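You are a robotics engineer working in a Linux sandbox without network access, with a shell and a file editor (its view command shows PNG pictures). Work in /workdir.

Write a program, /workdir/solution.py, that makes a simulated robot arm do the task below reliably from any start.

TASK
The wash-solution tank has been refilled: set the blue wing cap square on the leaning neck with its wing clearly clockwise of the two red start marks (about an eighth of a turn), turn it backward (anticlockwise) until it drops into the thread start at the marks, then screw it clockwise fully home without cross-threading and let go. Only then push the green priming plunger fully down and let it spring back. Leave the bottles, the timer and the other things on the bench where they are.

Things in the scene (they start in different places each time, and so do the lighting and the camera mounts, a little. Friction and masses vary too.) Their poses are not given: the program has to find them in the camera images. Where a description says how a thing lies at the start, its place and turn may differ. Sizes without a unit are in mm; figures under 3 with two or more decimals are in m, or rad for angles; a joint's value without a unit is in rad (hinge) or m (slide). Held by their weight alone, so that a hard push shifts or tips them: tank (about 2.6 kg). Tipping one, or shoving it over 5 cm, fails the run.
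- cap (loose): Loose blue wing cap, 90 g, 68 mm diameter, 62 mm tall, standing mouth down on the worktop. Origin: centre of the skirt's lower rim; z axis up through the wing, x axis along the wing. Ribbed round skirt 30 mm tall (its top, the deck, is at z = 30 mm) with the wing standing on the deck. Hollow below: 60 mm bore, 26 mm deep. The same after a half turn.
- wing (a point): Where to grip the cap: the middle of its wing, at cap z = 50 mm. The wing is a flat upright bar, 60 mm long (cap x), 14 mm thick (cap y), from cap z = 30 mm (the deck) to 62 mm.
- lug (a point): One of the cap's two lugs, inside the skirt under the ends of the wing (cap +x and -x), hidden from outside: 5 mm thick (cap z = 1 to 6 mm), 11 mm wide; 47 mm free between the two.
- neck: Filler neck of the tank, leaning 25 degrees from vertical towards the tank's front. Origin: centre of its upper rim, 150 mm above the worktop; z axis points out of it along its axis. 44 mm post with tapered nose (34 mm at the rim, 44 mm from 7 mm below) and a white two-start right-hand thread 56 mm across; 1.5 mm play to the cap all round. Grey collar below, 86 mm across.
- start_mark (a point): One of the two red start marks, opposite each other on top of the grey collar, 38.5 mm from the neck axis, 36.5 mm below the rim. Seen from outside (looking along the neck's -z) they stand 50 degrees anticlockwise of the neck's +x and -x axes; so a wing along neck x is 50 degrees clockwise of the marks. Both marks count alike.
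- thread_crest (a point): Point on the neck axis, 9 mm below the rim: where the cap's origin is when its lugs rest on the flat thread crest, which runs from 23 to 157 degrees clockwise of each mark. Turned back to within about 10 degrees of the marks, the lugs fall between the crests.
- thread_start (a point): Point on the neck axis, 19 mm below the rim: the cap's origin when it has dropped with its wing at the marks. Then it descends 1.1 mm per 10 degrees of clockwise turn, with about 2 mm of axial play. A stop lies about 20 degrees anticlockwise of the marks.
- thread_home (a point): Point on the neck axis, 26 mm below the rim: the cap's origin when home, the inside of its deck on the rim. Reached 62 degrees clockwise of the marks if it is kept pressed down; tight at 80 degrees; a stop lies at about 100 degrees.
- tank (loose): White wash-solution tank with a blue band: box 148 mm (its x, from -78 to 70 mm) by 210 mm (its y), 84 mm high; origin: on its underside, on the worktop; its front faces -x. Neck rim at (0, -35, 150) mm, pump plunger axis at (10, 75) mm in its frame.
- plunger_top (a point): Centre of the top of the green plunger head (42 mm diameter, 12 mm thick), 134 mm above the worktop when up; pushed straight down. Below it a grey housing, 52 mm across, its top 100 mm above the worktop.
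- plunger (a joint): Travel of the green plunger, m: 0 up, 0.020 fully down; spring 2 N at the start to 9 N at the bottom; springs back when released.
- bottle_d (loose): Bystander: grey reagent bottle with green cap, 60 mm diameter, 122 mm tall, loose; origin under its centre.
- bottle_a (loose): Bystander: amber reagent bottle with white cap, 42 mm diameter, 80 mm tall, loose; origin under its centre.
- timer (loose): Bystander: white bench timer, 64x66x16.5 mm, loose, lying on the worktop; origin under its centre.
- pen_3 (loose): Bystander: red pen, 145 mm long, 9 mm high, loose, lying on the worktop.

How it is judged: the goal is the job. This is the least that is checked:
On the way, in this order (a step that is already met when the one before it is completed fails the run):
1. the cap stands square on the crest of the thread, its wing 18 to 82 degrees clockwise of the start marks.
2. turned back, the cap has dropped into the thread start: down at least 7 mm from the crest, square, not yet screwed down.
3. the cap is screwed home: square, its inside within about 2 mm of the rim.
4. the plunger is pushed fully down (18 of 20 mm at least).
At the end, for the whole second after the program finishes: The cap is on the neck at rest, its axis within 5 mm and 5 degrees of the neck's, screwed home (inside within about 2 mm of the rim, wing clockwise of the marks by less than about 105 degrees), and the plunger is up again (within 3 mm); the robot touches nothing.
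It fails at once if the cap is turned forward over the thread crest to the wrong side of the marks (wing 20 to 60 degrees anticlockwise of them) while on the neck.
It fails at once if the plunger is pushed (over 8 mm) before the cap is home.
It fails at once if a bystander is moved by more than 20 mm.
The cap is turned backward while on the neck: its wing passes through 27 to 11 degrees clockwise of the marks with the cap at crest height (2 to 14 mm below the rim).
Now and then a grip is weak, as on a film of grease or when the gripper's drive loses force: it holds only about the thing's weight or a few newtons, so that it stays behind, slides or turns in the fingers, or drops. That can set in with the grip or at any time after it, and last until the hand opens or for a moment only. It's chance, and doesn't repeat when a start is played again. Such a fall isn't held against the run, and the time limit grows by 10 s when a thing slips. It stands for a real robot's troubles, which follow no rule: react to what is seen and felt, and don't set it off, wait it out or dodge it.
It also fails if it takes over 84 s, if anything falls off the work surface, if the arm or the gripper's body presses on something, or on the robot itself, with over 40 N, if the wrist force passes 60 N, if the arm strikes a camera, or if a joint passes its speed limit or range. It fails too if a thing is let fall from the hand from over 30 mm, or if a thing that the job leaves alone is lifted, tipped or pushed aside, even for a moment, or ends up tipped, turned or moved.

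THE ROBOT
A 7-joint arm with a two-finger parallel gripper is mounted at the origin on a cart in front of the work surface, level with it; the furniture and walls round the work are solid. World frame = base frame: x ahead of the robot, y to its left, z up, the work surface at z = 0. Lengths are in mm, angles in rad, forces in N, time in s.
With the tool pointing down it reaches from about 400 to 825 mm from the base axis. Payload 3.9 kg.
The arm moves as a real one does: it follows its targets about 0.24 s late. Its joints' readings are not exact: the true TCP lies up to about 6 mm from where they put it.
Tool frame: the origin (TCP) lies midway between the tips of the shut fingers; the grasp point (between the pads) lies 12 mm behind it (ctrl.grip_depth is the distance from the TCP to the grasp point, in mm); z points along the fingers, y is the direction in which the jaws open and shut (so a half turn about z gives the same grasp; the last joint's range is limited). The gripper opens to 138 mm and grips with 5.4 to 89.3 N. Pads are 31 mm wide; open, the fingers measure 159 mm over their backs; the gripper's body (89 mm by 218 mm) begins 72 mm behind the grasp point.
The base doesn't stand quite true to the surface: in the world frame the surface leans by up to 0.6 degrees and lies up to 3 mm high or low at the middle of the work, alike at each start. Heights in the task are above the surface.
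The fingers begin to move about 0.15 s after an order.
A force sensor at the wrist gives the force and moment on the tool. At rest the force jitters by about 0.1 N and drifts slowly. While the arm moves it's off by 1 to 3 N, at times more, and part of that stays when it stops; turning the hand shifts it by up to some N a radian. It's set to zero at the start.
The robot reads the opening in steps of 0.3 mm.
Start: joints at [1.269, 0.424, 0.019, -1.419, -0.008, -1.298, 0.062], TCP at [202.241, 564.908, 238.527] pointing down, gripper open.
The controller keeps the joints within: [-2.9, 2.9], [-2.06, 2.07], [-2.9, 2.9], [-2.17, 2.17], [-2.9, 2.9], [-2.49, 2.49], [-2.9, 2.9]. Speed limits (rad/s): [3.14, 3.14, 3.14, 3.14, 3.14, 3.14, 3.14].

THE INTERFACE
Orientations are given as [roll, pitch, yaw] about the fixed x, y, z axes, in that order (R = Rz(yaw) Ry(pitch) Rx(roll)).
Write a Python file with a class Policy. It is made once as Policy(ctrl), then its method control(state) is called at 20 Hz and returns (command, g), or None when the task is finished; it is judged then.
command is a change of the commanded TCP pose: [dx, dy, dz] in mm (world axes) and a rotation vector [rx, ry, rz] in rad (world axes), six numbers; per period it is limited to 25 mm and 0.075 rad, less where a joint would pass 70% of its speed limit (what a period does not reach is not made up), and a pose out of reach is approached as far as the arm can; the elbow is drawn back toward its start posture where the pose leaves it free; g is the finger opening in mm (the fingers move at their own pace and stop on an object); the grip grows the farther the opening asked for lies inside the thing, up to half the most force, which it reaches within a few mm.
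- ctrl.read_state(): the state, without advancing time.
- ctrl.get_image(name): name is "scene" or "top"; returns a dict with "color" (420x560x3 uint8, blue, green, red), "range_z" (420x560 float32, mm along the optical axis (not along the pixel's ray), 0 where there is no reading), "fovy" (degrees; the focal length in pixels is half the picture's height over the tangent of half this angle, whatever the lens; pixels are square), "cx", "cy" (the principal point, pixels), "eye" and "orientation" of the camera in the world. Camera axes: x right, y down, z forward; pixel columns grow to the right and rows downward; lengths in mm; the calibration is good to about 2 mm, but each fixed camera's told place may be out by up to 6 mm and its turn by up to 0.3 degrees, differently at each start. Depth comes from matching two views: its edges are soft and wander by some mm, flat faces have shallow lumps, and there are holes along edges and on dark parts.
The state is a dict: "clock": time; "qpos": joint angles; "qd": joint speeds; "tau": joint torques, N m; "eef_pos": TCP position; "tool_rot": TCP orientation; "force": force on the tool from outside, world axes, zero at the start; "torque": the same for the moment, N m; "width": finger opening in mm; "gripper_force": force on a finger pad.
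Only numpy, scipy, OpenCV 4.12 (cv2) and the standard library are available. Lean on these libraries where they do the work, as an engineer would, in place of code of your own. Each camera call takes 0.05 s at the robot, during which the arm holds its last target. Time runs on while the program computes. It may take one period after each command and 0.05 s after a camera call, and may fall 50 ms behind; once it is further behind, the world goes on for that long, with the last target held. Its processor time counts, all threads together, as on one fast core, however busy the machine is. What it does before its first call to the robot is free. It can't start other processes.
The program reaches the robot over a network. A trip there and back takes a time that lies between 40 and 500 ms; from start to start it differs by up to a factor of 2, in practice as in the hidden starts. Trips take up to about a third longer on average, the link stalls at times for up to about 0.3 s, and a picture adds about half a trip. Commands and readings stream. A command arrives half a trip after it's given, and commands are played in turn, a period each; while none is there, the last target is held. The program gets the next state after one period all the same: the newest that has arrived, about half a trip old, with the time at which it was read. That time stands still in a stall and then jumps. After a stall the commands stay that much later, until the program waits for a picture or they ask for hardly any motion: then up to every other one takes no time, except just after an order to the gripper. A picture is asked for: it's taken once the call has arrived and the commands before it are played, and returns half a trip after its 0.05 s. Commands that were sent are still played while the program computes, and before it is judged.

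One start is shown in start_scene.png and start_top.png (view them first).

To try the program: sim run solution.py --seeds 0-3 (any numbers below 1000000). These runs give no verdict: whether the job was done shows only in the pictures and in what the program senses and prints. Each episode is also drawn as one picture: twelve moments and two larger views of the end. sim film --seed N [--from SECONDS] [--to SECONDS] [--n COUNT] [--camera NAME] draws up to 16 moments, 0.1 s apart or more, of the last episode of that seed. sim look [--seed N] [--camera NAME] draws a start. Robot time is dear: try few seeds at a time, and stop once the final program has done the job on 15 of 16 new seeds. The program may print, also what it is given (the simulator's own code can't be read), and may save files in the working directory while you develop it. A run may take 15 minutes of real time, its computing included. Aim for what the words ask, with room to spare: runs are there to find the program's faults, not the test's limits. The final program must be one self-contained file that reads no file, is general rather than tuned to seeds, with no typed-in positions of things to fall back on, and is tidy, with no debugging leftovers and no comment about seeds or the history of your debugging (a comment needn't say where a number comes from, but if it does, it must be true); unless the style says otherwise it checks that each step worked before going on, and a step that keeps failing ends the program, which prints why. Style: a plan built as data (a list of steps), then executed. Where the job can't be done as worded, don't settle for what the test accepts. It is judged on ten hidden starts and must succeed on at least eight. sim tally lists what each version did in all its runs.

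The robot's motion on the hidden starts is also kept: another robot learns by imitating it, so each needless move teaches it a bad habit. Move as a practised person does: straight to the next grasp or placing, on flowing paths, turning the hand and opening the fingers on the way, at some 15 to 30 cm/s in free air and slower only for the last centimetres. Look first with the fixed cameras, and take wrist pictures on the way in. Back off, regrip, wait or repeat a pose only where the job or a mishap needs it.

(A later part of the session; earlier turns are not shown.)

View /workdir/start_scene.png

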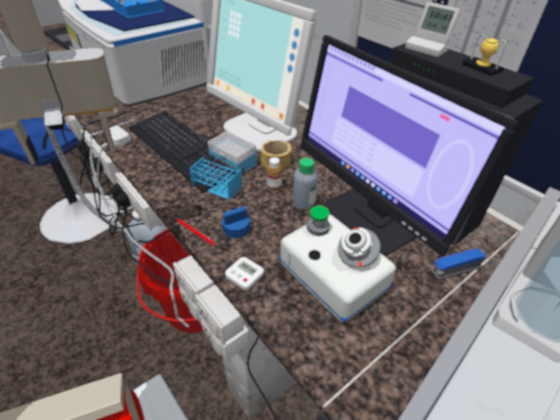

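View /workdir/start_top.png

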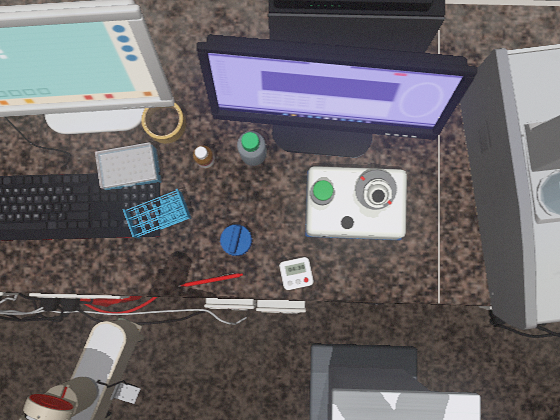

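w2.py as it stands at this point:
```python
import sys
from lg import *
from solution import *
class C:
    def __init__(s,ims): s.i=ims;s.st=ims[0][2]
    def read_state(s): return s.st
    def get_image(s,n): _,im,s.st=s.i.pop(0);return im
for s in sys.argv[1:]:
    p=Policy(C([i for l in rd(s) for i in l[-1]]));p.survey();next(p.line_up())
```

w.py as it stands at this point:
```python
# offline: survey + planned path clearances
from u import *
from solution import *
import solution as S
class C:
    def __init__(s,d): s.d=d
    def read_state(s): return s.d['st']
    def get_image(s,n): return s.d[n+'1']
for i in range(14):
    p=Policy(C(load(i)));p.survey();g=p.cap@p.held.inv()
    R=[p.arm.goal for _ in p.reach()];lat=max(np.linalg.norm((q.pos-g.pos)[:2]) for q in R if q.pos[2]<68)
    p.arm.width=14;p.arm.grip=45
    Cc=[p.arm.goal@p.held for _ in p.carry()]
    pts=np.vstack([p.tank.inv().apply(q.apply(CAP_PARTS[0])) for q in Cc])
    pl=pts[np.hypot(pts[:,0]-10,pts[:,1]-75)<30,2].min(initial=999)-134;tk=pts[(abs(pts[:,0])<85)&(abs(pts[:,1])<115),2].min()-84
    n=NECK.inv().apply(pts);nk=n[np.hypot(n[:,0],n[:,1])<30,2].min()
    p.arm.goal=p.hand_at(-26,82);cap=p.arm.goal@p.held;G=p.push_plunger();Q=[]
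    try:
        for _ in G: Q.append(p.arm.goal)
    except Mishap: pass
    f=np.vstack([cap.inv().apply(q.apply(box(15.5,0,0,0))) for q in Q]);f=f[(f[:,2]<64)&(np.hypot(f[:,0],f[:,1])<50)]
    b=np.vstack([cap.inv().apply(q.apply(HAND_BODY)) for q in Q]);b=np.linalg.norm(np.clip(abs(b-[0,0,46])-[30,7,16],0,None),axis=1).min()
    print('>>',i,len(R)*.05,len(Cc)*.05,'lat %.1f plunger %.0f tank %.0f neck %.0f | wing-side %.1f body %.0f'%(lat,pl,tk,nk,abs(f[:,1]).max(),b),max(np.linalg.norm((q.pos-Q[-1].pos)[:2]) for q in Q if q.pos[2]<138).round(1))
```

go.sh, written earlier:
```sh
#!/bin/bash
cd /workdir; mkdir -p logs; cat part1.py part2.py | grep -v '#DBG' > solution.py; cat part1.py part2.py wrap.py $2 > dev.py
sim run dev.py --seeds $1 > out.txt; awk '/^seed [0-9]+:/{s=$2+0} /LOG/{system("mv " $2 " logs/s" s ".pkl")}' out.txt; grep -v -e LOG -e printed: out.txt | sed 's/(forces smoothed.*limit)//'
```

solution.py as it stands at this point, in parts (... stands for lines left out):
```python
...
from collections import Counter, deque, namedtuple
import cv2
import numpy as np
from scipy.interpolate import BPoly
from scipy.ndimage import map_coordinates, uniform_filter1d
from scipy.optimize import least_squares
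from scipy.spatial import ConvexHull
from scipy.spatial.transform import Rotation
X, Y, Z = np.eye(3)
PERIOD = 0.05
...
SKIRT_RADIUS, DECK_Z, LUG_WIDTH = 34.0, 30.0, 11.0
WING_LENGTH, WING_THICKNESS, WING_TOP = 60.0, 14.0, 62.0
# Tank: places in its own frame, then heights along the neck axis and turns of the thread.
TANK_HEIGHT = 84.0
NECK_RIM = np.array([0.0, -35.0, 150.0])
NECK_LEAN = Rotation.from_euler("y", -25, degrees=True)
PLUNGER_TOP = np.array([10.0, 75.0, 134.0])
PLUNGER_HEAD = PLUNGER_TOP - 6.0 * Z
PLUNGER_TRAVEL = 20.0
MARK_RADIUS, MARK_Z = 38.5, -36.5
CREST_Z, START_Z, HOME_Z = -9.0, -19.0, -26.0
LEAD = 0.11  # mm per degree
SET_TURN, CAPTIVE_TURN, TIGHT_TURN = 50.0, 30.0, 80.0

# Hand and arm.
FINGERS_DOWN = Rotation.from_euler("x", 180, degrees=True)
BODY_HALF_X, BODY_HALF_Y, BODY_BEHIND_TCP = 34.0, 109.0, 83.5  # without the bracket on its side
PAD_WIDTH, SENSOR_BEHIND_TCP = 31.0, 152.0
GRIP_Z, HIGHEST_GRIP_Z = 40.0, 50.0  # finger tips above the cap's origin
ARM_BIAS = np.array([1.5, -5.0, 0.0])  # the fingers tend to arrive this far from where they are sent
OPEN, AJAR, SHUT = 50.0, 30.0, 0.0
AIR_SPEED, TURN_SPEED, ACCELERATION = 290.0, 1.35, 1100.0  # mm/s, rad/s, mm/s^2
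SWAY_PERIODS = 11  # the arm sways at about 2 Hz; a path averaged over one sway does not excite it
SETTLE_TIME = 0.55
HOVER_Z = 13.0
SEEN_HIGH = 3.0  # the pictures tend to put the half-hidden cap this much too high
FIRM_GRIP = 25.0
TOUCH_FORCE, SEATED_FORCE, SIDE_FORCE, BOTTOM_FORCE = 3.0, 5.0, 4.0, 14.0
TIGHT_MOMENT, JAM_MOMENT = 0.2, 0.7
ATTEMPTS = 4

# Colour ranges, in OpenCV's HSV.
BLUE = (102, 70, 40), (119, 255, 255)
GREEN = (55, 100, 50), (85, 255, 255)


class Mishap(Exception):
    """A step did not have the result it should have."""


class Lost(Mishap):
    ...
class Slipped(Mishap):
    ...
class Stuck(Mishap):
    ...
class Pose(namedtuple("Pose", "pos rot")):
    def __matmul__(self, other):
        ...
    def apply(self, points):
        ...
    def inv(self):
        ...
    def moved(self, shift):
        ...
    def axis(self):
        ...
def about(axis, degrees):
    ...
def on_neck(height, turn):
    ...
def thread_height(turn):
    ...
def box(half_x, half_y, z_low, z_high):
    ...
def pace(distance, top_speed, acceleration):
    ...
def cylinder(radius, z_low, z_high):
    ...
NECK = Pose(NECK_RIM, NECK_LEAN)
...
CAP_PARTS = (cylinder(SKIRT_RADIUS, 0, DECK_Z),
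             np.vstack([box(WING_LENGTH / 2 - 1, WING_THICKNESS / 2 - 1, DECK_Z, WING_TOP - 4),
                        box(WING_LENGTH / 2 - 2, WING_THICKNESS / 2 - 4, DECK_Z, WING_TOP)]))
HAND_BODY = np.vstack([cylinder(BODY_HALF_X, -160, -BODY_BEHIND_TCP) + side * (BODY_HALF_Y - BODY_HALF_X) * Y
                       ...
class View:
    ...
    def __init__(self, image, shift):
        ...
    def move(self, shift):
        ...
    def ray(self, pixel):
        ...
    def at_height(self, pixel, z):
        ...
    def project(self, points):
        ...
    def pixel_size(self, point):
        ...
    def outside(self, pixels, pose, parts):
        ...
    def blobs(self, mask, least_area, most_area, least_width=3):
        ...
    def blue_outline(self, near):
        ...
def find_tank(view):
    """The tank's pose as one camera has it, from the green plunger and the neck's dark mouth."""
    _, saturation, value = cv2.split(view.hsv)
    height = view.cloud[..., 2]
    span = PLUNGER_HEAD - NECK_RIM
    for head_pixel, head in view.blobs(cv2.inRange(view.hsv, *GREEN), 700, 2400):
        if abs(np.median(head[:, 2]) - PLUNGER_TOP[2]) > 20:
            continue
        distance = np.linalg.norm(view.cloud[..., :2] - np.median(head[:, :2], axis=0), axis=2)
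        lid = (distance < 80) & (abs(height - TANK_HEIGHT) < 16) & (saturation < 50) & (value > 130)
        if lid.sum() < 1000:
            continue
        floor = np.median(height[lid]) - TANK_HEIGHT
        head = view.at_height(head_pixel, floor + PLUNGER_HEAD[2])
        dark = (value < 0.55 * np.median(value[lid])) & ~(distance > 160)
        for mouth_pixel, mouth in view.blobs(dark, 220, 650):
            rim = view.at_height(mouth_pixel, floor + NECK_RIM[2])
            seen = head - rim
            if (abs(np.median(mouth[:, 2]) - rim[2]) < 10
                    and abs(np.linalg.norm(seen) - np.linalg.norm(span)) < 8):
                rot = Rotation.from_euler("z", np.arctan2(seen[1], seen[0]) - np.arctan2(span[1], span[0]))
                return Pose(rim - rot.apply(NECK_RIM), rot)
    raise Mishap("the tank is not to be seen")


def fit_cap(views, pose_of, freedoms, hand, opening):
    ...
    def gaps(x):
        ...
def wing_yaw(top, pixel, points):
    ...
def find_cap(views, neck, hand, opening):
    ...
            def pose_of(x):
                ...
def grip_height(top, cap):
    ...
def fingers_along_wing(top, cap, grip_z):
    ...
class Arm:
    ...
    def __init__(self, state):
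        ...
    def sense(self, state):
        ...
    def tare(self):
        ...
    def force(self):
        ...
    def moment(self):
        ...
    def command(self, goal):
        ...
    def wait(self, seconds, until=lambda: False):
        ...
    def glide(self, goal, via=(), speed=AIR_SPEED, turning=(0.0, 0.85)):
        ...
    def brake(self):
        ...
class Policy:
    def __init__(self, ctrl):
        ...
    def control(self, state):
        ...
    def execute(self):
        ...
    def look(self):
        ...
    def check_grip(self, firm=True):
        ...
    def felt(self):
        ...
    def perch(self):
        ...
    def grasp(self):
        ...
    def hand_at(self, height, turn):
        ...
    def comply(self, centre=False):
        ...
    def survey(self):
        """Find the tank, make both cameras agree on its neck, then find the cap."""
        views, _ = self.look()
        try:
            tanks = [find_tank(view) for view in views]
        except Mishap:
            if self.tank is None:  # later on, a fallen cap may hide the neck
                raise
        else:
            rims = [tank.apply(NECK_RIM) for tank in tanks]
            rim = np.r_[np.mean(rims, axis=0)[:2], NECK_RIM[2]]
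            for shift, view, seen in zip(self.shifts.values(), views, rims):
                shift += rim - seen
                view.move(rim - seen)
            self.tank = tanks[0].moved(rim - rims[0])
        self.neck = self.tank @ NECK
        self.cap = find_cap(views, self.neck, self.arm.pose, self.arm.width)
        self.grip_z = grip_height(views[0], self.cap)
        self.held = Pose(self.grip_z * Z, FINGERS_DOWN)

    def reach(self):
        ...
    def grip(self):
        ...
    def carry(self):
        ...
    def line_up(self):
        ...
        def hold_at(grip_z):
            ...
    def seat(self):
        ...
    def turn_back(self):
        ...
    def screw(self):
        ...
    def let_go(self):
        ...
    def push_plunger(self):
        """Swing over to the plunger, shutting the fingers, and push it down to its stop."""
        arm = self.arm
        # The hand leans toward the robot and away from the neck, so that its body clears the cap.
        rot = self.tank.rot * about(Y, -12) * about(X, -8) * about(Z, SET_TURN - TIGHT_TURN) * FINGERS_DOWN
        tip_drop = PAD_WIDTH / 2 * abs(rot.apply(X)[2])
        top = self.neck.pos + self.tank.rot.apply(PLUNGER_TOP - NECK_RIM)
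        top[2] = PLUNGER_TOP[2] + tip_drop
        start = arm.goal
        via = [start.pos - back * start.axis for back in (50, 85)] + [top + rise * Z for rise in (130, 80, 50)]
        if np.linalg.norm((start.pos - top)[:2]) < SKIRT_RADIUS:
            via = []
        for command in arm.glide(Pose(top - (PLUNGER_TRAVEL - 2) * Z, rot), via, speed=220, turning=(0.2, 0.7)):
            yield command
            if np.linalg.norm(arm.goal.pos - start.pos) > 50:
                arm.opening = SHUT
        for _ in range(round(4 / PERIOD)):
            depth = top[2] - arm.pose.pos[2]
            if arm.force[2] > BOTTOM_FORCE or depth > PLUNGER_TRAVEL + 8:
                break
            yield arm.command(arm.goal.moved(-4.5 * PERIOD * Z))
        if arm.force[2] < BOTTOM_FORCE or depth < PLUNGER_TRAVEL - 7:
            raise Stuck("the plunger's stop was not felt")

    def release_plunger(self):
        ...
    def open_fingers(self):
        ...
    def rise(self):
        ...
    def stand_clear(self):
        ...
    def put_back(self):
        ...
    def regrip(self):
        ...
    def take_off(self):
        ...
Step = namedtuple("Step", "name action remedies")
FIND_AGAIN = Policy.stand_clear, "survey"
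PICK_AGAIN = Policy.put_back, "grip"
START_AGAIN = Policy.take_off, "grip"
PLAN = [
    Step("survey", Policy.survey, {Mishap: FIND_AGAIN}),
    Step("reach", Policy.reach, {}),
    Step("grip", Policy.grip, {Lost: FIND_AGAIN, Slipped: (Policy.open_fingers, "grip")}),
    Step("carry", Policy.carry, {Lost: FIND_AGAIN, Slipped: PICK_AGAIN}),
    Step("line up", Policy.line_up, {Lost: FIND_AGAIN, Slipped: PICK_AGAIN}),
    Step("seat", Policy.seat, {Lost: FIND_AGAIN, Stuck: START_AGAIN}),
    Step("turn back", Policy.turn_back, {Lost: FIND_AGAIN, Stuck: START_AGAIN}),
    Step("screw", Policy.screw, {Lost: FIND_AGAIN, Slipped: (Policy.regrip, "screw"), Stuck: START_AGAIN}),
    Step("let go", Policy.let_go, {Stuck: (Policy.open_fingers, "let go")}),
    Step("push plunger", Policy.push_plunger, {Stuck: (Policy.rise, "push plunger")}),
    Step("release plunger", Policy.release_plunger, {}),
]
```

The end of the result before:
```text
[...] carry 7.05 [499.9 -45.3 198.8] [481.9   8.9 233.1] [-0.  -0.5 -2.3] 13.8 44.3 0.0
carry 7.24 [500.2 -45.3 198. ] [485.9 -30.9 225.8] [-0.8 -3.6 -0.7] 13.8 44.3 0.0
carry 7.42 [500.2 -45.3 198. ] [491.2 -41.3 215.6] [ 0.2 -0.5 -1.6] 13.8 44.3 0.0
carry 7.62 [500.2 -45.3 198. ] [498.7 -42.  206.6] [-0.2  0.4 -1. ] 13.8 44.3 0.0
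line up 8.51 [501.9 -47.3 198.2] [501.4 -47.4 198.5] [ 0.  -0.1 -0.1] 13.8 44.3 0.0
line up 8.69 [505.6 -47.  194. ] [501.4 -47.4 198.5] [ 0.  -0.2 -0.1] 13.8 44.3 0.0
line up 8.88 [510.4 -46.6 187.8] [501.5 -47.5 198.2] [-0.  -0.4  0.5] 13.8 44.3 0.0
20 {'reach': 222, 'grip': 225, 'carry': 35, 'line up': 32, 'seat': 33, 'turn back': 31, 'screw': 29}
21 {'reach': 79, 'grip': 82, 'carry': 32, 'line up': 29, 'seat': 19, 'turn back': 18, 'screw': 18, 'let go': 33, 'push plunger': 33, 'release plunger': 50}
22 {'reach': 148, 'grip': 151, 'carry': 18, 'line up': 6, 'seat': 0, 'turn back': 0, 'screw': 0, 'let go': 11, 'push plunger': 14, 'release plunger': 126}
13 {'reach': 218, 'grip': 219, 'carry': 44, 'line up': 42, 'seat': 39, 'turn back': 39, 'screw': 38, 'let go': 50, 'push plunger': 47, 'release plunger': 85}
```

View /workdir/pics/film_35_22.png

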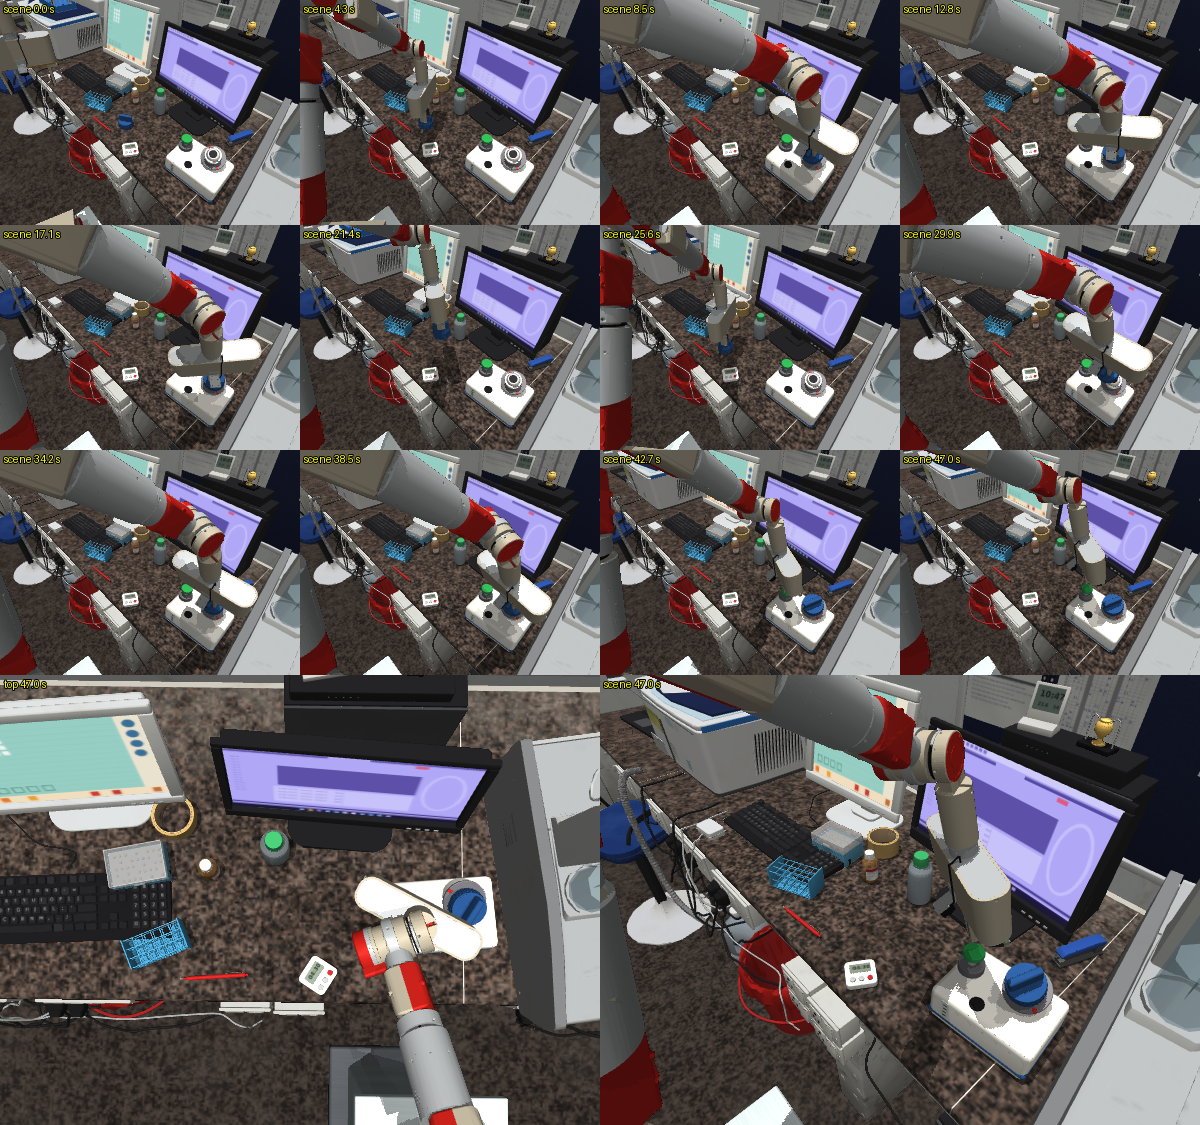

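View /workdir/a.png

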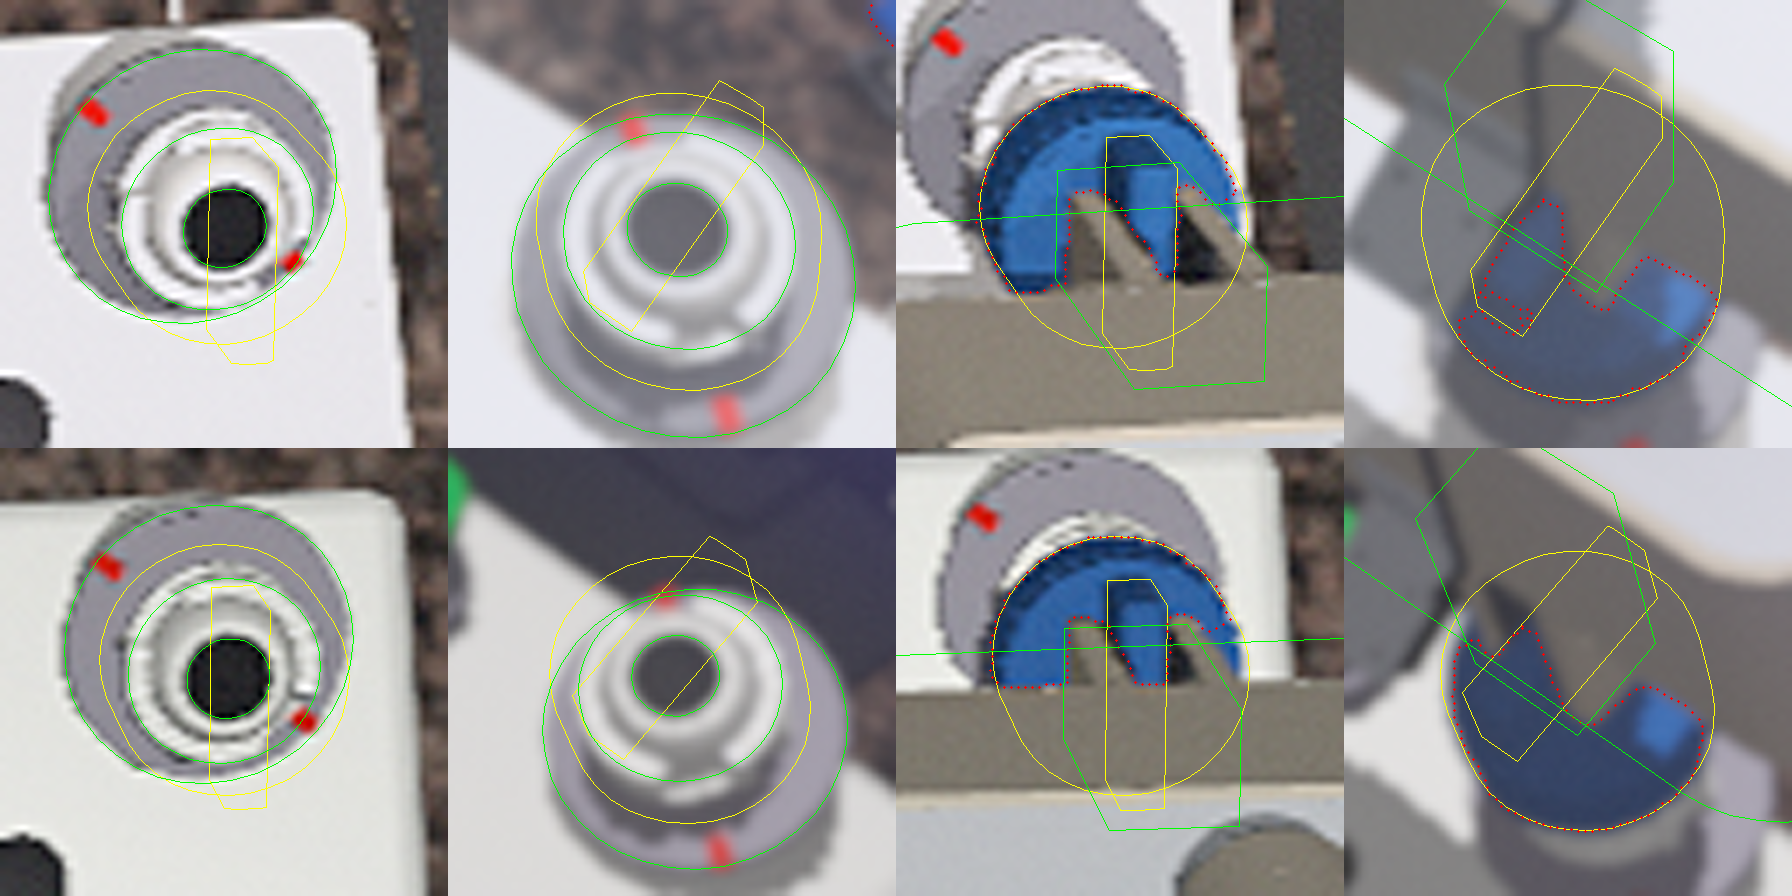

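```bash
cd /workdir; python3 - <<'E'
s=open('part1.py').read()
s=s.replace("(102, 70, 40)","(102, 55, 40)").replace("(55, 100, 50)","(55, 85, 50)")
s=s.replace('''        dark = (value < 0.55 * np.median(value[lid])) & ~(distance > 160)
        for mouth_pixel, mouth in view.blobs(dark, 220, 650):''','''        brightness = np.where(distance > 160, 1, value / np.median(value[lid]))
        dark_spots = (spot for level in (0.55, 0.68, 0.4) for spot in view.blobs(brightness < level, 300, 650))
        for mouth_pixel, mouth in dark_spots:''')
s=s.replace("STIFFNESS = 11.0  # N/mm, of the arm along the fingers\n","").replace("FEEL_SPEED = 3.0\n","").replace("40.0, 50.0  # finger","40.0, 49.0  # finger")
s=s.replace("MARK_RADIUS, MARK_Z = 38.5, -36.5\n","").replace("50.0, 30.0, 80.0","50.0, 30.0, 80.0  # at SET_TURN the wing lies along neck x")
open('part1.py','w').write(s)
s=open('part2.py').read()
s=s.replace("        self.grip_z = grip_height(views[0], self.cap)\n","""        in_thread = [self.neck @ on_neck(thread_height(turn), turn) for turn in (0, 25, 50)]
        self.grip_z = max(grip_height(views[0], cap) for cap in (self.cap, *in_thread))
""")
s=s.replace("-4.5 * PERIOD * Z","-3.3 * PERIOD * Z").replace("range(round(4 / PERIOD))","range(round(6 / PERIOD))").replace("(PLUNGER_TRAVEL - 2) * Z","(PLUNGER_TRAVEL - 1) * Z")
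open('part2.py','w').write(s)
E
cat part1.py part2.py > solution.py; python3 w2.py 0 $(seq 8 23) | paste - - - ; python3 w.py | grep -e ^standing -e ^neck | paste - -; ./go.sh 22; cat solution.py; awk 'length>110' solution.py
```

```text
standing [511.3 361.5   0. ] [ 0.  0. 20.] 0.96	neck [510.  -4. 150.] -10.0 grip z 40.0	sight 0.96 along 1.5 err [ 0.5  6.  -2.6] slid 0.9
standing [493.  320.6   0. ] [ -0.  -0. -52.] 1.0	neck [532.  71. 150.] 8.0 grip z 40.0	sight 0.79 along 9.0 err [0.2 3.3 1.1] slid 4.1
standing [497.8 428.1   0. ] [ -0.  -0. -29.] 0.94	neck [551.  58. 150.] 8.0 grip z 40.0	sight 1.0 along 15.5 err [ -56.8  798.5 -529.7] slid -501.1
standing [456.9 359.9   0. ] [ -0.  -0. -43.] 0.99	neck [580.  42. 150.] 14.0 grip z 40.0
standing [511.2 361.7   0. ] [ 0.  0. 20.] 0.97	neck [510.  -4. 150.] -10.0 grip z 40.0
standing [495.2 300.    0. ] [ -0.  -0. -37.] 1.0	neck [532.  23. 150.] 6.0 grip z 40.0
standing [467.2 446.8   0. ] [ 0.  0. 28.] 0.94	neck [566.   5. 150.] -12.0 grip z 40.0
standing [463.1 374.9   0. ] [ 0.  0. 25.] 0.98	neck [569.  86. 150.] -8.0 grip z 40.0
standing [541.5 406.4   0. ] [ 0.  0. 49.] 0.99	neck [571.  24. 150.] 4.0 grip z 40.0
standing [466.9 368.3   0. ] [-0. -0. -0.] 1.0	neck [572. -12. 150.] -11.0 grip z 40.0
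standing [452.8 431.3   0. ] [ -0.  -0. -29.] 0.84	neck [584.  54. 150.] 5.0 grip z 40.0
standing [493.  320.6   0. ] [ -0.  -0. -52.] 1.0	neck [532.  71. 150.] 8.0 grip z 40.0
standing [497.6 427.9   0. ] [ -0.  -0. -29.] 0.95	neck [551.  58. 150.] 8.0 grip z 40.0
standing [466.3 303.7   0. ] [  0.   0. 112.] 1.0	neck [538. -10. 150.] -10.0 grip z 40.0
standing [522.9 339.1   0. ] [ 0.  0. 56.] 0.99	neck [539.  -3. 150.] 2.0 grip z 47.688553606298456
standing [525.2 373.8   0. ] [ -0.  -0. -24.] 1.0	neck [522.  39. 150.] 8.0 grip z 40.0
standing [452.7 441.1   0. ] [ 0.  0. 11.] 1.0	neck [579.   0. 150.] 4.0 grip z 40.0
seed 22: ran (24.24 s, 0.1 s of it while the program computed)
  peaks : {'wrist_N': 21.72, 'joint_speed': 0.48}
    standing [476.3 372.7   0. ] [ -0.  -0. -58.] 1.0
    neck [524. -49. 150.] 4.0 grip z 49.0
    sight 0.88 along 1.5 err [ 4.   1.3 -5. ] slid 0.2
    crest -12.5 moved [ 4.   1.3 -1.9] 11.5167
    dropped 14.225
    tight h -26.5 turn 79.8 cmd 83.3 M 0.21 17.3167
    plunger 22.1 21.0167
    head [198.    0.8]
    Done: the cap is home and the plunger has been pushed.
seed 22 drawn, picture: /workdir/pics/film_37_22.png
1 run
"""Screw the wing cap onto the tank's leaning neck, then push the priming plunger.

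The job is the list PLAN at the end of the file. Each step is a generator of arm commands that
checks its own result and raises a Mishap if that is wrong; the plan names the remedy.
Lengths are in mm, forces in N, moments in N m; a "turn" is the angle of the wing in degrees,
clockwise of the start marks.
"""
from collections import Counter, deque, namedtuple

import cv2
import numpy as np
from scipy.interpolate import BPoly
from scipy.ndimage import map_coordinates, uniform_filter1d
from scipy.optimize import least_squares
from scipy.spatial import ConvexHull
from scipy.spatial.transform import Rotation

X, Y, Z = np.eye(3)
PERIOD = 0.05

# Cap.
SKIRT_RADIUS, DECK_Z, LUG_WIDTH = 34.0, 30.0, 11.0
WING_LENGTH, WING_THICKNESS, WING_TOP = 60.0, 14.0, 62.0

# Tank: places in its own frame, then heights along the neck axis and turns of the thread.
TANK_HEIGHT = 84.0
NECK_RIM = np.array([0.0, -35.0, 150.0])
NECK_LEAN = Rotation.from_euler("y", -25, degrees=True)
PLUNGER_TOP = np.array([10.0, 75.0, 134.0])
PLUNGER_HEAD = PLUNGER_TOP - 6.0 * Z
PLUNGER_TRAVEL = 20.0
CREST_Z, START_Z, HOME_Z = -9.0, -19.0, -26.0
LEAD = 0.11  # mm per degree
SET_TURN, CAPTIVE_TURN, TIGHT_TURN = 50.0, 30.0, 80.0  # at SET_TURN the wing lies along neck x

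# Hand and arm.
FINGERS_DOWN = Rotation.from_euler("x", 180, degrees=True)
BODY_HALF_X, BODY_HALF_Y, BODY_BEHIND_TCP = 34.0, 109.0, 83.5  # without the bracket on its side
PAD_WIDTH, SENSOR_BEHIND_TCP = 31.0, 152.0
GRIP_Z, HIGHEST_GRIP_Z = 40.0, 49.0  # finger tips above the cap's origin
ARM_BIAS = np.array([1.5, -5.0, 0.0])  # the fingers tend to arrive this far from where they are sent
OPEN, AJAR, SHUT = 50.0, 30.0, 0.0
AIR_SPEED, TURN_SPEED, ACCELERATION = 290.0, 1.35, 1100.0  # mm/s, rad/s, mm/s^2
SWAY_PERIODS = 11  # the arm sways at about 2 Hz; a path averaged over one sway does not excite it
SETTLE_TIME = 0.55
HOVER_Z = 13.0
SEEN_HIGH = 3.0  # the pictures tend to put the half-hidden cap this much too high
FIRM_GRIP = 25.0
TOUCH_FORCE, SEATED_FORCE, SIDE_FORCE, BOTTOM_FORCE = 3.0, 5.0, 4.0, 14.0
TIGHT_MOMENT, JAM_MOMENT = 0.2, 0.7
ATTEMPTS = 4

# Colour ranges, in OpenCV's HSV.
BLUE = (102, 55, 40), (119, 255, 255)
GREEN = (55, 85, 50), (85, 255, 255)


class Mishap(Exception):
    """A step did not have the result it should have."""


class Lost(Mishap):
    """The wing is not between the fingers."""


class Slipped(Mishap):
    """The grip is weak, or the cap has moved in it."""


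class Stuck(Mishap):
    """The cap or the plunger did not go where it should."""


# ---------------------------------------------------------------- geometry

class Pose(namedtuple("Pose", "pos rot")):
    def __matmul__(self, other):
        return Pose(self.apply(other.pos), self.rot * other.rot)

    def apply(self, points):
        return self.pos + self.rot.apply(points)

    def inv(self):
        return Pose(-self.rot.inv().apply(self.pos), self.rot.inv())

    def moved(self, shift):
        return Pose(self.pos + shift, self.rot)

    @property
    def axis(self):
        return self.rot.apply(Z)


def about(axis, degrees):
    return Rotation.from_rotvec(axis * degrees, degrees=True)


def on_neck(height, turn):
    """Pose of the cap in the neck's frame."""
    return Pose(height * Z, about(Z, SET_TURN - turn))


def thread_height(turn):
    """Height of the cap that is pressed down in the thread."""
    return max(START_Z - LEAD * turn, HOME_Z)


def box(half_x, half_y, z_low, z_high):
    return np.array([(x, y, z) for x in (-half_x, half_x) for y in (-half_y, half_y)
                     for z in (z_low, z_high)])


def pace(distance, top_speed, acceleration):
    """Distance covered after each period of a move that speeds up, cruises and slows down gently."""
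    s = np.linspace(0, max(distance, 1e-6), 400)
    mid = (s[1:] + s[:-1]) / 2
    speed = np.sqrt(acceleration * np.minimum(2 * mid, 0.7 * (s[-1] - mid)))
    t = np.r_[0, np.cumsum(np.diff(s) / np.minimum(speed, top_speed))]
    return np.interp(np.linspace(0, t[-1], int(t[-1] / PERIOD) + 2)[1:], t, s)


def cylinder(radius, z_low, z_high):
    return np.array([(radius * np.cos(a), radius * np.sin(a), z)
                     for a in np.radians(np.arange(0, 360, 10)) for z in (z_low, z_high)])


NECK = Pose(NECK_RIM, NECK_LEAN)

# Convex parts, by their corners.
CAP_PARTS = (cylinder(SKIRT_RADIUS, 0, DECK_Z),
             np.vstack([box(WING_LENGTH / 2 - 1, WING_THICKNESS / 2 - 1, DECK_Z, WING_TOP - 4),
                        box(WING_LENGTH / 2 - 2, WING_THICKNESS / 2 - 4, DECK_Z, WING_TOP)]))
HAND_BODY = np.vstack([cylinder(BODY_HALF_X, -160, -BODY_BEHIND_TCP) + side * (BODY_HALF_Y - BODY_HALF_X) * Y
                       for side in (-1, 1)])


# ---------------------------------------------------------------- vision

class View:
    """One picture. `shift` corrects the told place of the camera."""

    def __init__(self, image, shift):
        self.bgr = image["color"].astype(np.float32)
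        self.hsv = cv2.cvtColor(image["color"], cv2.COLOR_BGR2HSV)
        depth = np.where(image["range_z"] > 0, image["range_z"], np.nan)
        rows, cols = depth.shape
        self.focal = rows / 2 / np.tan(np.radians(image["fovy"]) / 2)
        self.centre = np.array([image["cx"], image["cy"]])
        self.eye = image["eye"] + shift
        self.axes = Rotation.from_euler("xyz", image["orientation"]).as_matrix()
        pixels = np.dstack(np.meshgrid(np.arange(cols), np.arange(rows)))
        self.cloud = self.eye + self.ray(pixels) * depth[..., None]

    def move(self, shift):
        self.eye = self.eye + shift
        self.cloud += shift

    def ray(self, pixel):
        return (pixel - self.centre) / self.focal @ self.axes[:, :2].T + self.axes[:, 2]

    def at_height(self, pixel, z):
        ray = self.ray(pixel)
        return self.eye + ray * (z - self.eye[2]) / ray[2]

    def project(self, points):
        local = (points - self.eye) @ self.axes
        return local[..., :2] / local[..., 2:] * self.focal + self.centre

    def pixel_size(self, point):
        return (point - self.eye) @ self.axes[:, 2] / self.focal

    def outside(self, pixels, pose, parts):
        """Signed distance in mm of pixels from the silhouette of a body made of convex parts."""
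        hulls = [ConvexHull(self.project(pose.apply(part))).equations for part in parts]
        gaps = [(pixels @ hull[:, :2].T + hull[:, 2]).max(axis=1) for hull in hulls]
        return np.min(gaps, axis=0) * self.pixel_size(pose.pos)

    def blobs(self, mask, least_area, most_area, least_width=3):
        """(centre pixel, 3-D points) of each patch of the mask whose area in mm^2 is in range."""
        kernel = cv2.getStructuringElement(cv2.MORPH_ELLIPSE, (least_width, least_width))
        mask = cv2.morphologyEx(mask.astype(np.uint8), cv2.MORPH_OPEN, kernel)
        _, labels, stats, centres = cv2.connectedComponentsWithStats(mask)
        for label, (left, top, width, height, count) in enumerate(stats[1:], 1):
            window = np.s_[top:top + height, left:left + width]
            points = self.cloud[window][labels[window] == label]
            points = points[np.isfinite(points[:, 2])]
            if len(points) > 20 and least_area < count * self.pixel_size(points.mean(0)) ** 2 < most_area:
                yield centres[label], points

    def blue_outline(self, near):
        """Sub-pixel outline of the blue thing at a point: where blueness is half way up its step."""
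        zoom, reach = 3, int(62 / self.pixel_size(near))
        middle = np.round(self.project(near))
        patch = cv2.getRectSubPix(self.bgr, (2 * reach + 1,) * 2, tuple(middle))
        kernel = cv2.getStructuringElement(cv2.MORPH_ELLIPSE, (5, 5))
        core = cv2.inRange(cv2.cvtColor(patch.astype(np.uint8), cv2.COLOR_BGR2HSV), *BLUE)
        core = cv2.morphologyEx(core, cv2.MORPH_OPEN, kernel)
        blueness = patch[..., 0] - patch[..., 2]
        high, low = cv2.dilate(blueness, kernel), cv2.erode(blueness, kernel)
        level = blueness - np.clip((high + low) / 2, 18, 32)  # 32: half of blue in shade
        level[cv2.erode(core, kernel) > 0] = 30
        level[cv2.dilate(core, kernel) == 0] = -30
        fine = (cv2.resize(level, None, fx=zoom, fy=zoom) > 0).astype(np.uint8)
        contours, _ = cv2.findContours(fine, cv2.RETR_EXTERNAL, cv2.CHAIN_APPROX_NONE)
        points = [c[::zoom, 0] for c in contours if cv2.contourArea(c) > 40 * zoom ** 2]
        return (np.vstack(points + [np.empty((0, 2))]) + 0.5) / zoom - 0.5 + middle - reach


def find_tank(view):
    """The tank's pose as one camera has it, from the green plunger and the neck's dark mouth."""
    _, saturation, value = cv2.split(view.hsv)
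    height = view.cloud[..., 2]
    span = PLUNGER_HEAD - NECK_RIM
    for head_pixel, head in view.blobs(cv2.inRange(view.hsv, *GREEN), 700, 2400):
        if abs(np.median(head[:, 2]) - PLUNGER_TOP[2]) > 20:
            continue
        distance = np.linalg.norm(view.cloud[..., :2] - np.median(head[:, :2], axis=0), axis=2)
        lid = (distance < 80) & (abs(height - TANK_HEIGHT) < 16) & (saturation < 50) & (value > 130)
        if lid.sum() < 1000:
            continue
        floor = np.median(height[lid]) - TANK_HEIGHT
        head = view.at_height(head_pixel, floor + PLUNGER_HEAD[2])
        brightness = np.where(distance > 160, 1, value / np.median(value[lid]))
        dark_spots = (spot for level in (0.55, 0.68, 0.4) for spot in view.blobs(brightness < level, 300, 650))
        for mouth_pixel, mouth in dark_spots:
            rim = view.at_height(mouth_pixel, floor + NECK_RIM[2])
            seen = head - rim
            if (abs(np.median(mouth[:, 2]) - rim[2]) < 10
                    and abs(np.linalg.norm(seen) - np.linalg.norm(span)) < 8):
                rot = Rotation.from_euler("z", np.arctan2(seen[1], seen[0]) - np.arctan2(span[1], span[0]))
                return Pose(rim - rot.apply(NECK_RIM), rot)
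    raise Mishap("the tank is not to be seen")


def fit_cap(views, pose_of, freedoms, hand, opening):
    """Fit the cap's silhouette to the blue outlines, leaving out where the hand may hide it.

    pose_of maps a vector of `freedoms` numbers (zero at first) to a pose of the cap.
    Returns the best pose and the share of the outlines that it explains.
    """
    guess = np.zeros(freedoms)
    hand_parts = box(16, opening / 2 + 10, -BODY_BEHIND_TCP, 0), HAND_BODY
    outlines = [view.blue_outline(pose_of(guess).apply(25 * Z)) for view in views]
    outlines = [line[view.outside(line, hand, hand_parts) > 3] for view, line in zip(views, outlines)]
    if sum(map(len, outlines)) < 30:
        return pose_of(guess), 0.0

    def gaps(x):
        pose = pose_of(x)
        return np.concatenate([view.outside(line, pose, CAP_PARTS) for view, line in zip(views, outlines)])

    for scale in (4.0, 0.8):
        guess = least_squares(lambda x: np.r_[gaps(x), 0.02 * x], guess, loss="cauchy", f_scale=scale,
                              x_scale=5.0, ftol=1e-3, max_nfev=15).x
    return pose_of(guess), np.mean(abs(gaps(guess)) < 3.2)


def wing_yaw(top, pixel, points):
    """Direction of the wing in degrees: roughly from its height, then finely from its edges."""
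    raised = np.clip(points[:, 2] - np.median(points[:, 2]), 0, None)
    along = np.linalg.eigh(np.cov(points[:, :2].T, aweights=raised))[1][:, 1]
    rough = np.degrees(np.arctan2(along[1], along[0]))
    patch = cv2.GaussianBlur(cv2.getRectSubPix(top.bgr, (29, 29), tuple(pixel))[..., 0], None, 0.8)
    inner = np.hypot(*np.mgrid[-14:15, -14:15]) < 22 / top.pixel_size(points.mean(0))
    across, down = (cv2.Scharr(patch, -1, *order)[inner] for order in ((1, 0), (0, 1)))
    edges = np.c_[-down, across] @ top.axes[:2, :2].T
    off = (np.degrees(np.arctan2(edges[:, 1], edges[:, 0])) - rough + 90) % 180 - 90
    fine = 0.0
    for spread in (20, 10, 10):
        fine = np.average(off, weights=(edges ** 2).sum(1) * np.exp(-((off - fine) / spread) ** 2) + 1e-9)
    return rough + fine


def find_cap(views, neck, hand, opening):
    """Pose of the loose cap: standing on the worktop or, after a fall, wing up anywhere."""
    top = views[0]
    blobs = [(top.at_height(pixel, np.median(points[:, 2]) - DECK_Z / 2),
              about(Z, (wing_yaw(top, pixel, points) + 60) % 180 - 60))
             for pixel, points in top.blobs(cv2.inRange(top.hsv, *BLUE), 2200, 5200, least_width=7)]
    standing, leaning = [], []
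    for middle, yaw in blobs:
        place = Pose(middle * (1, 1, 0), yaw)
< truncated lines 313-449 >
...g on from '{resume}'")

    # Sensing.

    def look(self):
        """Both pictures, and where the hand was for each."""
        views, hands = [], []
        for name, shift in self.shifts.items():
            views.append(View(self.ctrl.get_image(name), shift))
            self.arm.sense(self.ctrl.read_state())
            hands.append(self.arm.pose)
        return views, hands

    def check_grip(self, firm=True):
        if self.arm.width < WING_THICKNESS - 4:
            raise Lost("the cap is not in the hand")
        if firm and self.arm.grip < FIRM_GRIP:
            raise Slipped("the grip is weak")

    def felt(self):
        """Height and turn of the held cap on the neck, and the force that presses it on."""
        cap = self.neck.inv() @ self.arm.pose @ self.held
        return cap.pos[2], SET_TURN - cap.rot.as_rotvec(degrees=True)[2], self.arm.force @ self.neck.axis

    def perch(self):
        """How far to the side of its wing the cap bears: little on its lugs, much on its skirt."""
        cap = self.arm.pose @ self.held
        force, moment = cap.rot.inv().apply([self.arm.force, self.arm.moment])
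        if force[2] < TOUCH_FORCE:
            return 0.0
        return (1000 * moment[0] - (SENSOR_BEHIND_TCP + self.held.pos[2]) * force[1]) / force[2]

    # Poses of the hand, and moving the held cap on the neck.

    def grasp(self):
        return (self.cap @ self.held.inv()).moved(-ARM_BIAS)

    def hand_at(self, height, turn):
        return self.neck @ on_neck(height, turn) @ self.held.inv()

    def comply(self, centre=False):
        """Command the cap's height and turn, giving way to sideways force.

        With `centre`, a skirt that is perched on the thread is slid off it.
        """
        axis, force = self.neck.axis, self.arm.force
        side = force - axis * (force @ axis)
        size = np.linalg.norm(side)
        if centre and abs(self.perch()) > LUG_WIDTH:
            across = (self.arm.pose @ self.held).rot.apply(Y)
            self.neck = self.neck.moved(np.sign(self.perch()) * 2.5 * PERIOD * across)
        if size > SIDE_FORCE:
            self.neck = self.neck.moved(side / size * min(0.4 * (size - SIDE_FORCE), 4.0) * PERIOD)
        return self.arm.command(self.hand_at(self.height, self.turn))

    # Steps.

    def survey(self):
        """Find the tank, make both cameras agree on its neck, then find the cap."""
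        views, _ = self.look()
        try:
            tanks = [find_tank(view) for view in views]
        except Mishap:
            if self.tank is None:  # later on, a fallen cap may hide the neck
                raise
        else:
            rims = [tank.apply(NECK_RIM) for tank in tanks]
            rim = np.r_[np.mean(rims, axis=0)[:2], NECK_RIM[2]]
            for shift, view, seen in zip(self.shifts.values(), views, rims):
                shift += rim - seen
                view.move(rim - seen)
            self.tank = tanks[0].moved(rim - rims[0])
        self.neck = self.tank @ NECK
        self.cap = find_cap(views, self.neck, self.arm.pose, self.arm.width)
        in_thread = [self.neck @ on_neck(thread_height(turn), turn) for turn in (0, 25, 50)]
        self.grip_z = max(grip_height(views[0], cap) for cap in (self.cap, *in_thread))
        self.held = Pose(self.grip_z * Z, FINGERS_DOWN)

    def reach(self):
        grasp = self.grasp()
        self.arm.opening = OPEN
        via = [grasp.pos + rise * self.cap.axis for rise in (170, 130, 90)]
        yield from self.arm.glide(grasp, via, turning=(0, 0.75))
        yield from self.arm.wait(0.15)

    def grip(self):
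        arm = self.arm
        arm.opening = SHUT
        yield from arm.wait(1.5, until=lambda: arm.grip > FIRM_GRIP and arm.width < WING_THICKNESS + 1)
        self.check_grip()
        if arm.width > WING_THICKNESS + 2:
            raise Lost("the fingers have not shut on the wing")

    def carry(self):
        arm = self.arm
        start, hover = arm.goal.pos, self.hand_at(HOVER_Z, SET_TURN).moved(-ARM_BIAS)
        via = [start + max(hover.pos[2] + 50 - start[2], 50) * self.cap.axis,
               hover.pos + 65 * self.neck.axis, hover.pos + 45 * self.neck.axis]
        from_neck = np.linalg.norm(start - hover.pos) < 80  # then it must be out before it turns
        for command in arm.glide(hover, via, turning=(0.4 if from_neck else 0.1, 0.85)):
            yield command
            # With a weak grip, the nearer of the two ends is the place to take a new one.
            near_start = np.linalg.norm(arm.goal.pos - start) < np.linalg.norm(arm.goal.pos - hover.pos)
            self.check_grip(firm=near_start)
        yield from arm.wait(SETTLE_TIME)

    def line_up(self):
        """See the held cap against the neck, which cancels the errors of cameras and arm."""
        arm = self.arm
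        views, hands = self.look()
        arm.goal = arm.pose
        arm.tare()
        self.check_grip(firm=False)
        for view, hand in zip(views, hands):
            view.move(arm.pose.pos - hand.pos)
        seen, share = fit_cap(views, (arm.pose @ self.held).moved, 3, arm.pose, arm.width)

        def hold_at(grip_z):
            self.held = Pose(grip_z * Z - fingers_along_wing(views[0], seen, grip_z) * X, FINGERS_DOWN)
            return (arm.pose @ self.held).pos - seen.pos

        # Cap and tank stood on the same worktop, which gives their heights better than the pictures
        # do, unless these show that the cap has slid.
        error = hold_at(self.held.pos[2])
        slid = error[2] + SEEN_HIGH
        if abs(slid) > 4.5:
            error = hold_at(self.held.pos[2] + slid)
        if share < 0.5 or abs(self.held.pos[0]) > 9.5 or abs(slid) > 18:
            raise Slipped("the cap has moved in the fingers")
        self.neck = (self.tank @ NECK).moved(error - self.neck.axis * error[2] / self.neck.axis[2])
        self.height, self.turn = CREST_Z + 3 + np.clip(slid, 0, 3), SET_TURN
        yield from arm.glide(self.hand_at(self.height, self.turn), [self.hand_at(HOVER_Z, self.turn).pos])

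    def seat(self):
        """Lower the cap until it stands steadily on its lugs.

        Let go here it would topple off, so a weak grip is kept: the fingers slide down to the deck.
        """
        steady = 0
        for _ in range(round(9 / PERIOD)):
            height, _, press = self.felt()
            self.check_grip(firm=False)
            if press > TOUCH_FORCE:
                self.height = height - (1.2 if press > SEATED_FORCE else 1.8)
            elif self.height > min(height - 2.2, CREST_Z + 0.5):
                self.height -= 5 * PERIOD
            square = press > 0.88 * np.linalg.norm(self.arm.force) and abs(self.perch()) < LUG_WIDTH + 1
            steady = steady + 1 if press > SEATED_FORCE and square else 0
            if steady >= 4 and height < CREST_Z + 6:
                break
            yield self.comply(centre=True)
        else:
            self.height = CREST_Z
            raise Stuck("the cap does not settle on the crest")
        deeper = CREST_Z - height
        if deeper > 5:
            self.held = self.held.moved(-deeper * Z)
        else:
            self.neck = self.neck.moved(-deeper * self.neck.axis)

    def turn_back(self):
        """Turn anticlockwise to the marks, pressing lightly, and follow the cap as it drops."""
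        for angle in pace(SET_TURN, 35, 150):
            self.check_grip(firm=False)
            self.turn = SET_TURN - angle
            self.height = CREST_Z - np.interp(self.turn, (0, 12), (2.5, 0.6))
            yield self.comply()
        for _ in range(round(5 / PERIOD)):
            height, turn, _ = self.felt()
            self.check_grip(firm=False)
            if height < START_Z + 2:
                return
            entered = height < CREST_Z - 3
            floor = START_Z - 0.8 if entered else height - 3
            self.height = max(self.height - 20 * PERIOD, min(self.height, floor))
            yield self.comply(centre=turn < 12 and not entered)
        raise Stuck("the cap does not drop into the thread start")

    def screw(self):
        """Follow the thread clockwise until the cap is felt to be tight."""
        give = -0.3
        for _ in range(round(8 / PERIOD)):
            height, turn, press = self.felt()
            moment = self.arm.moment @ self.neck.axis
            self.check_grip(firm=self.turn > CAPTIVE_TURN)
            if turn > TIGHT_TURN - 4 and moment > TIGHT_MOMENT and height < HOME_Z + 4:
                return
            if moment > JAM_MOMENT:
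                raise Stuck("the cap jams in the thread")
            rate = np.clip(min(10 + 6 * self.turn, 3 * (TIGHT_TURN - self.turn)), 6, 45)
            self.turn = min(self.turn + rate * PERIOD, TIGHT_TURN + 14)
            give += np.clip(0.08 * (press - TOUCH_FORCE), -1, 1) * PERIOD
            self.height = thread_height(self.turn) + give
            yield self.comply()
        raise Stuck("the cap does not come tight")

    def let_go(self):
        yield from self.open_fingers()
        if self.arm.width < WING_THICKNESS + 4:
            raise Stuck("the fingers do not open")

    def push_plunger(self):
        """Swing over to the plunger, shutting the fingers, and push it down to its stop."""
        arm = self.arm
        # The hand leans toward the robot and away from the neck, so that its body clears the cap.
        rot = self.tank.rot * about(Y, -12) * about(X, -8) * about(Z, SET_TURN - TIGHT_TURN) * FINGERS_DOWN
        tip_drop = PAD_WIDTH / 2 * abs(rot.apply(X)[2])
        top = self.neck.pos + self.tank.rot.apply(PLUNGER_TOP - NECK_RIM)
        top[2] = PLUNGER_TOP[2] + tip_drop
        start = arm.goal
        via = [start.pos - back * start.axis for back in (50, 85)] + [top + rise * Z for rise in (130, 80, 50)]
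        if np.linalg.norm((start.pos - top)[:2]) < SKIRT_RADIUS:
            via = []
        for command in arm.glide(Pose(top - (PLUNGER_TRAVEL - 1) * Z, rot), via, speed=220, turning=(0.2, 0.7)):
            yield command
            if np.linalg.norm(arm.goal.pos - start.pos) > 50:
                arm.opening = SHUT
        for _ in range(round(6 / PERIOD)):
            depth = top[2] - arm.pose.pos[2]
            if arm.force[2] > BOTTOM_FORCE or depth > PLUNGER_TRAVEL + 8:
                break
            yield arm.command(arm.goal.moved(-3.3 * PERIOD * Z))
        if arm.force[2] < BOTTOM_FORCE or depth < PLUNGER_TRAVEL - 7:
            raise Stuck("the plunger's stop was not felt")

    def release_plunger(self):
        yield from self.rise()
        yield from self.arm.wait(0.2)
        view = View(self.ctrl.get_image("scene"), self.shifts["scene"])
        head = self.tank.apply(PLUNGER_HEAD)
        gaps = [np.linalg.norm(pixel - view.project(head)) * view.pixel_size(head)
                for pixel, _ in view.blobs(cv2.inRange(view.hsv, *GREEN), 500, 2400)]
        if min(gaps, default=np.inf) > 7:
            raise Stuck("the plunger is not seen to have sprung back")
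        print("Done: the cap is home and the plunger has been pushed.")

    # Remedies.

    def open_fingers(self):
        self.arm.opening = AJAR
        yield from self.arm.wait(1.5, until=lambda: self.arm.width > AJAR - 6)

    def rise(self):
        yield from self.arm.glide(self.arm.goal.moved(60 * Z), speed=150)

    def stand_clear(self):
        """Open the hand and take it out of the cameras' view."""
        arm = self.arm
        if np.linalg.norm(arm.goal.pos - self.clear_of_view.pos) > 10:
            yield from self.open_fingers()
            back = max(60, 300 - arm.goal.pos[2])
            yield from arm.glide(self.clear_of_view, [arm.goal.pos - back * arm.goal.axis] * 2, turning=(0.2, 1))

    def put_back(self):
        """Set the cap down where it was picked up, however it now hangs, ready for a new grip."""
        arm = self.arm
        start, place, up = arm.goal.pos, self.grasp(), self.cap.axis
        arc = start + min(0.3 * np.linalg.norm((start - place.pos)[:2]), 70) * Z
        yield from arm.glide(place.moved(16 * up), [arc, np.r_[place.pos[:2], arc[2]]], speed=200)
        yield from arm.wait(SETTLE_TIME)
        arm.tare()
        while (arm.goal.pos - place.pos) @ up > 0 and arm.force @ up < TOUCH_FORCE and arm.width > 5:
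            yield arm.command(arm.goal.moved(-6 * PERIOD * up))
        self.check_grip(firm=False)
        yield from self.open_fingers()
        self.held = Pose(self.grip_z * Z, FINGERS_DOWN)
        yield from arm.glide(self.grasp())

    def regrip(self):
        """Open and shut the fingers while the thread holds the cap."""
        arm = self.arm
        yield from self.open_fingers()
        arm.opening = SHUT
        yield from arm.wait(1.5, until=lambda: arm.grip > FIRM_GRIP)

    def take_off(self):
        """Unscrew the cap if it is in the thread, lift it off and stand it square on the worktop."""
        first = self.turn
        if self.height < START_Z + 3:
            for angle in pace(first, 35, 150):
                self.turn = first - angle
                self.height = thread_height(self.turn) + 1
                yield self.comply()
        yield from self.arm.glide(self.hand_at(HOVER_Z, self.turn), speed=30)
        yield from self.put_back()


# A step's remedies: kind of mishap -> (what to do about it, the step to go on from).
Step = namedtuple("Step", "name action remedies")
FIND_AGAIN = Policy.stand_clear, "survey"
PICK_AGAIN = Policy.put_back, "grip"
START_AGAIN = Policy.take_off, "grip"

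PLAN = [
    Step("survey", Policy.survey, {Mishap: FIND_AGAIN}),
    Step("reach", Policy.reach, {}),
    Step("grip", Policy.grip, {Lost: FIND_AGAIN, Slipped: (Policy.open_fingers, "grip")}),
    Step("carry", Policy.carry, {Lost: FIND_AGAIN, Slipped: PICK_AGAIN}),
    Step("line up", Policy.line_up, {Lost: FIND_AGAIN, Slipped: PICK_AGAIN}),
    Step("seat", Policy.seat, {Lost: FIND_AGAIN, Stuck: START_AGAIN}),
    Step("turn back", Policy.turn_back, {Lost: FIND_AGAIN, Stuck: START_AGAIN}),
    Step("screw", Policy.screw, {Lost: FIND_AGAIN, Slipped: (Policy.regrip, "screw"), Stuck: START_AGAIN}),
    Step("let go", Policy.let_go, {Stuck: (Policy.open_fingers, "let go")}),
    Step("push plunger", Policy.push_plunger, {Stuck: (Policy.rise, "push plunger")}),
    Step("release plunger", Policy.release_plunger, {}),
]
        dark_spots = (spot for level in (0.55, 0.68, 0.4) for spot in view.blobs(brightness < level, 300, 650))
        via = [start.pos - back * start.axis for back in (50, 85)] + [top + rise * Z for rise in (130, 80, 50)]
        for command in arm.glide(Pose(top - (PLUNGER_TRAVEL - 1) * Z, rot), via, speed=220, turning=(0.2, 0.7)):
            yield from arm.glide(self.clear_of_view, [arm.goal.pos - back * arm.goal.axis] * 2, turning=(0.2, 1))
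Traceback (most recent call last):
  File "/workdir/w2.py", line 9, in <module>
    p=Policy(C([i for l in rd(s) for i in l[-1]]));p.survey();next(p.line_up())
                                                              ~~~~^^^^^^^^^^^^^
  File "/workdir/solution.py", line 553, in line_up
    raise Slipped("the cap has moved in the fingers")
solution.Slipped: the cap has moved in the fingers
```

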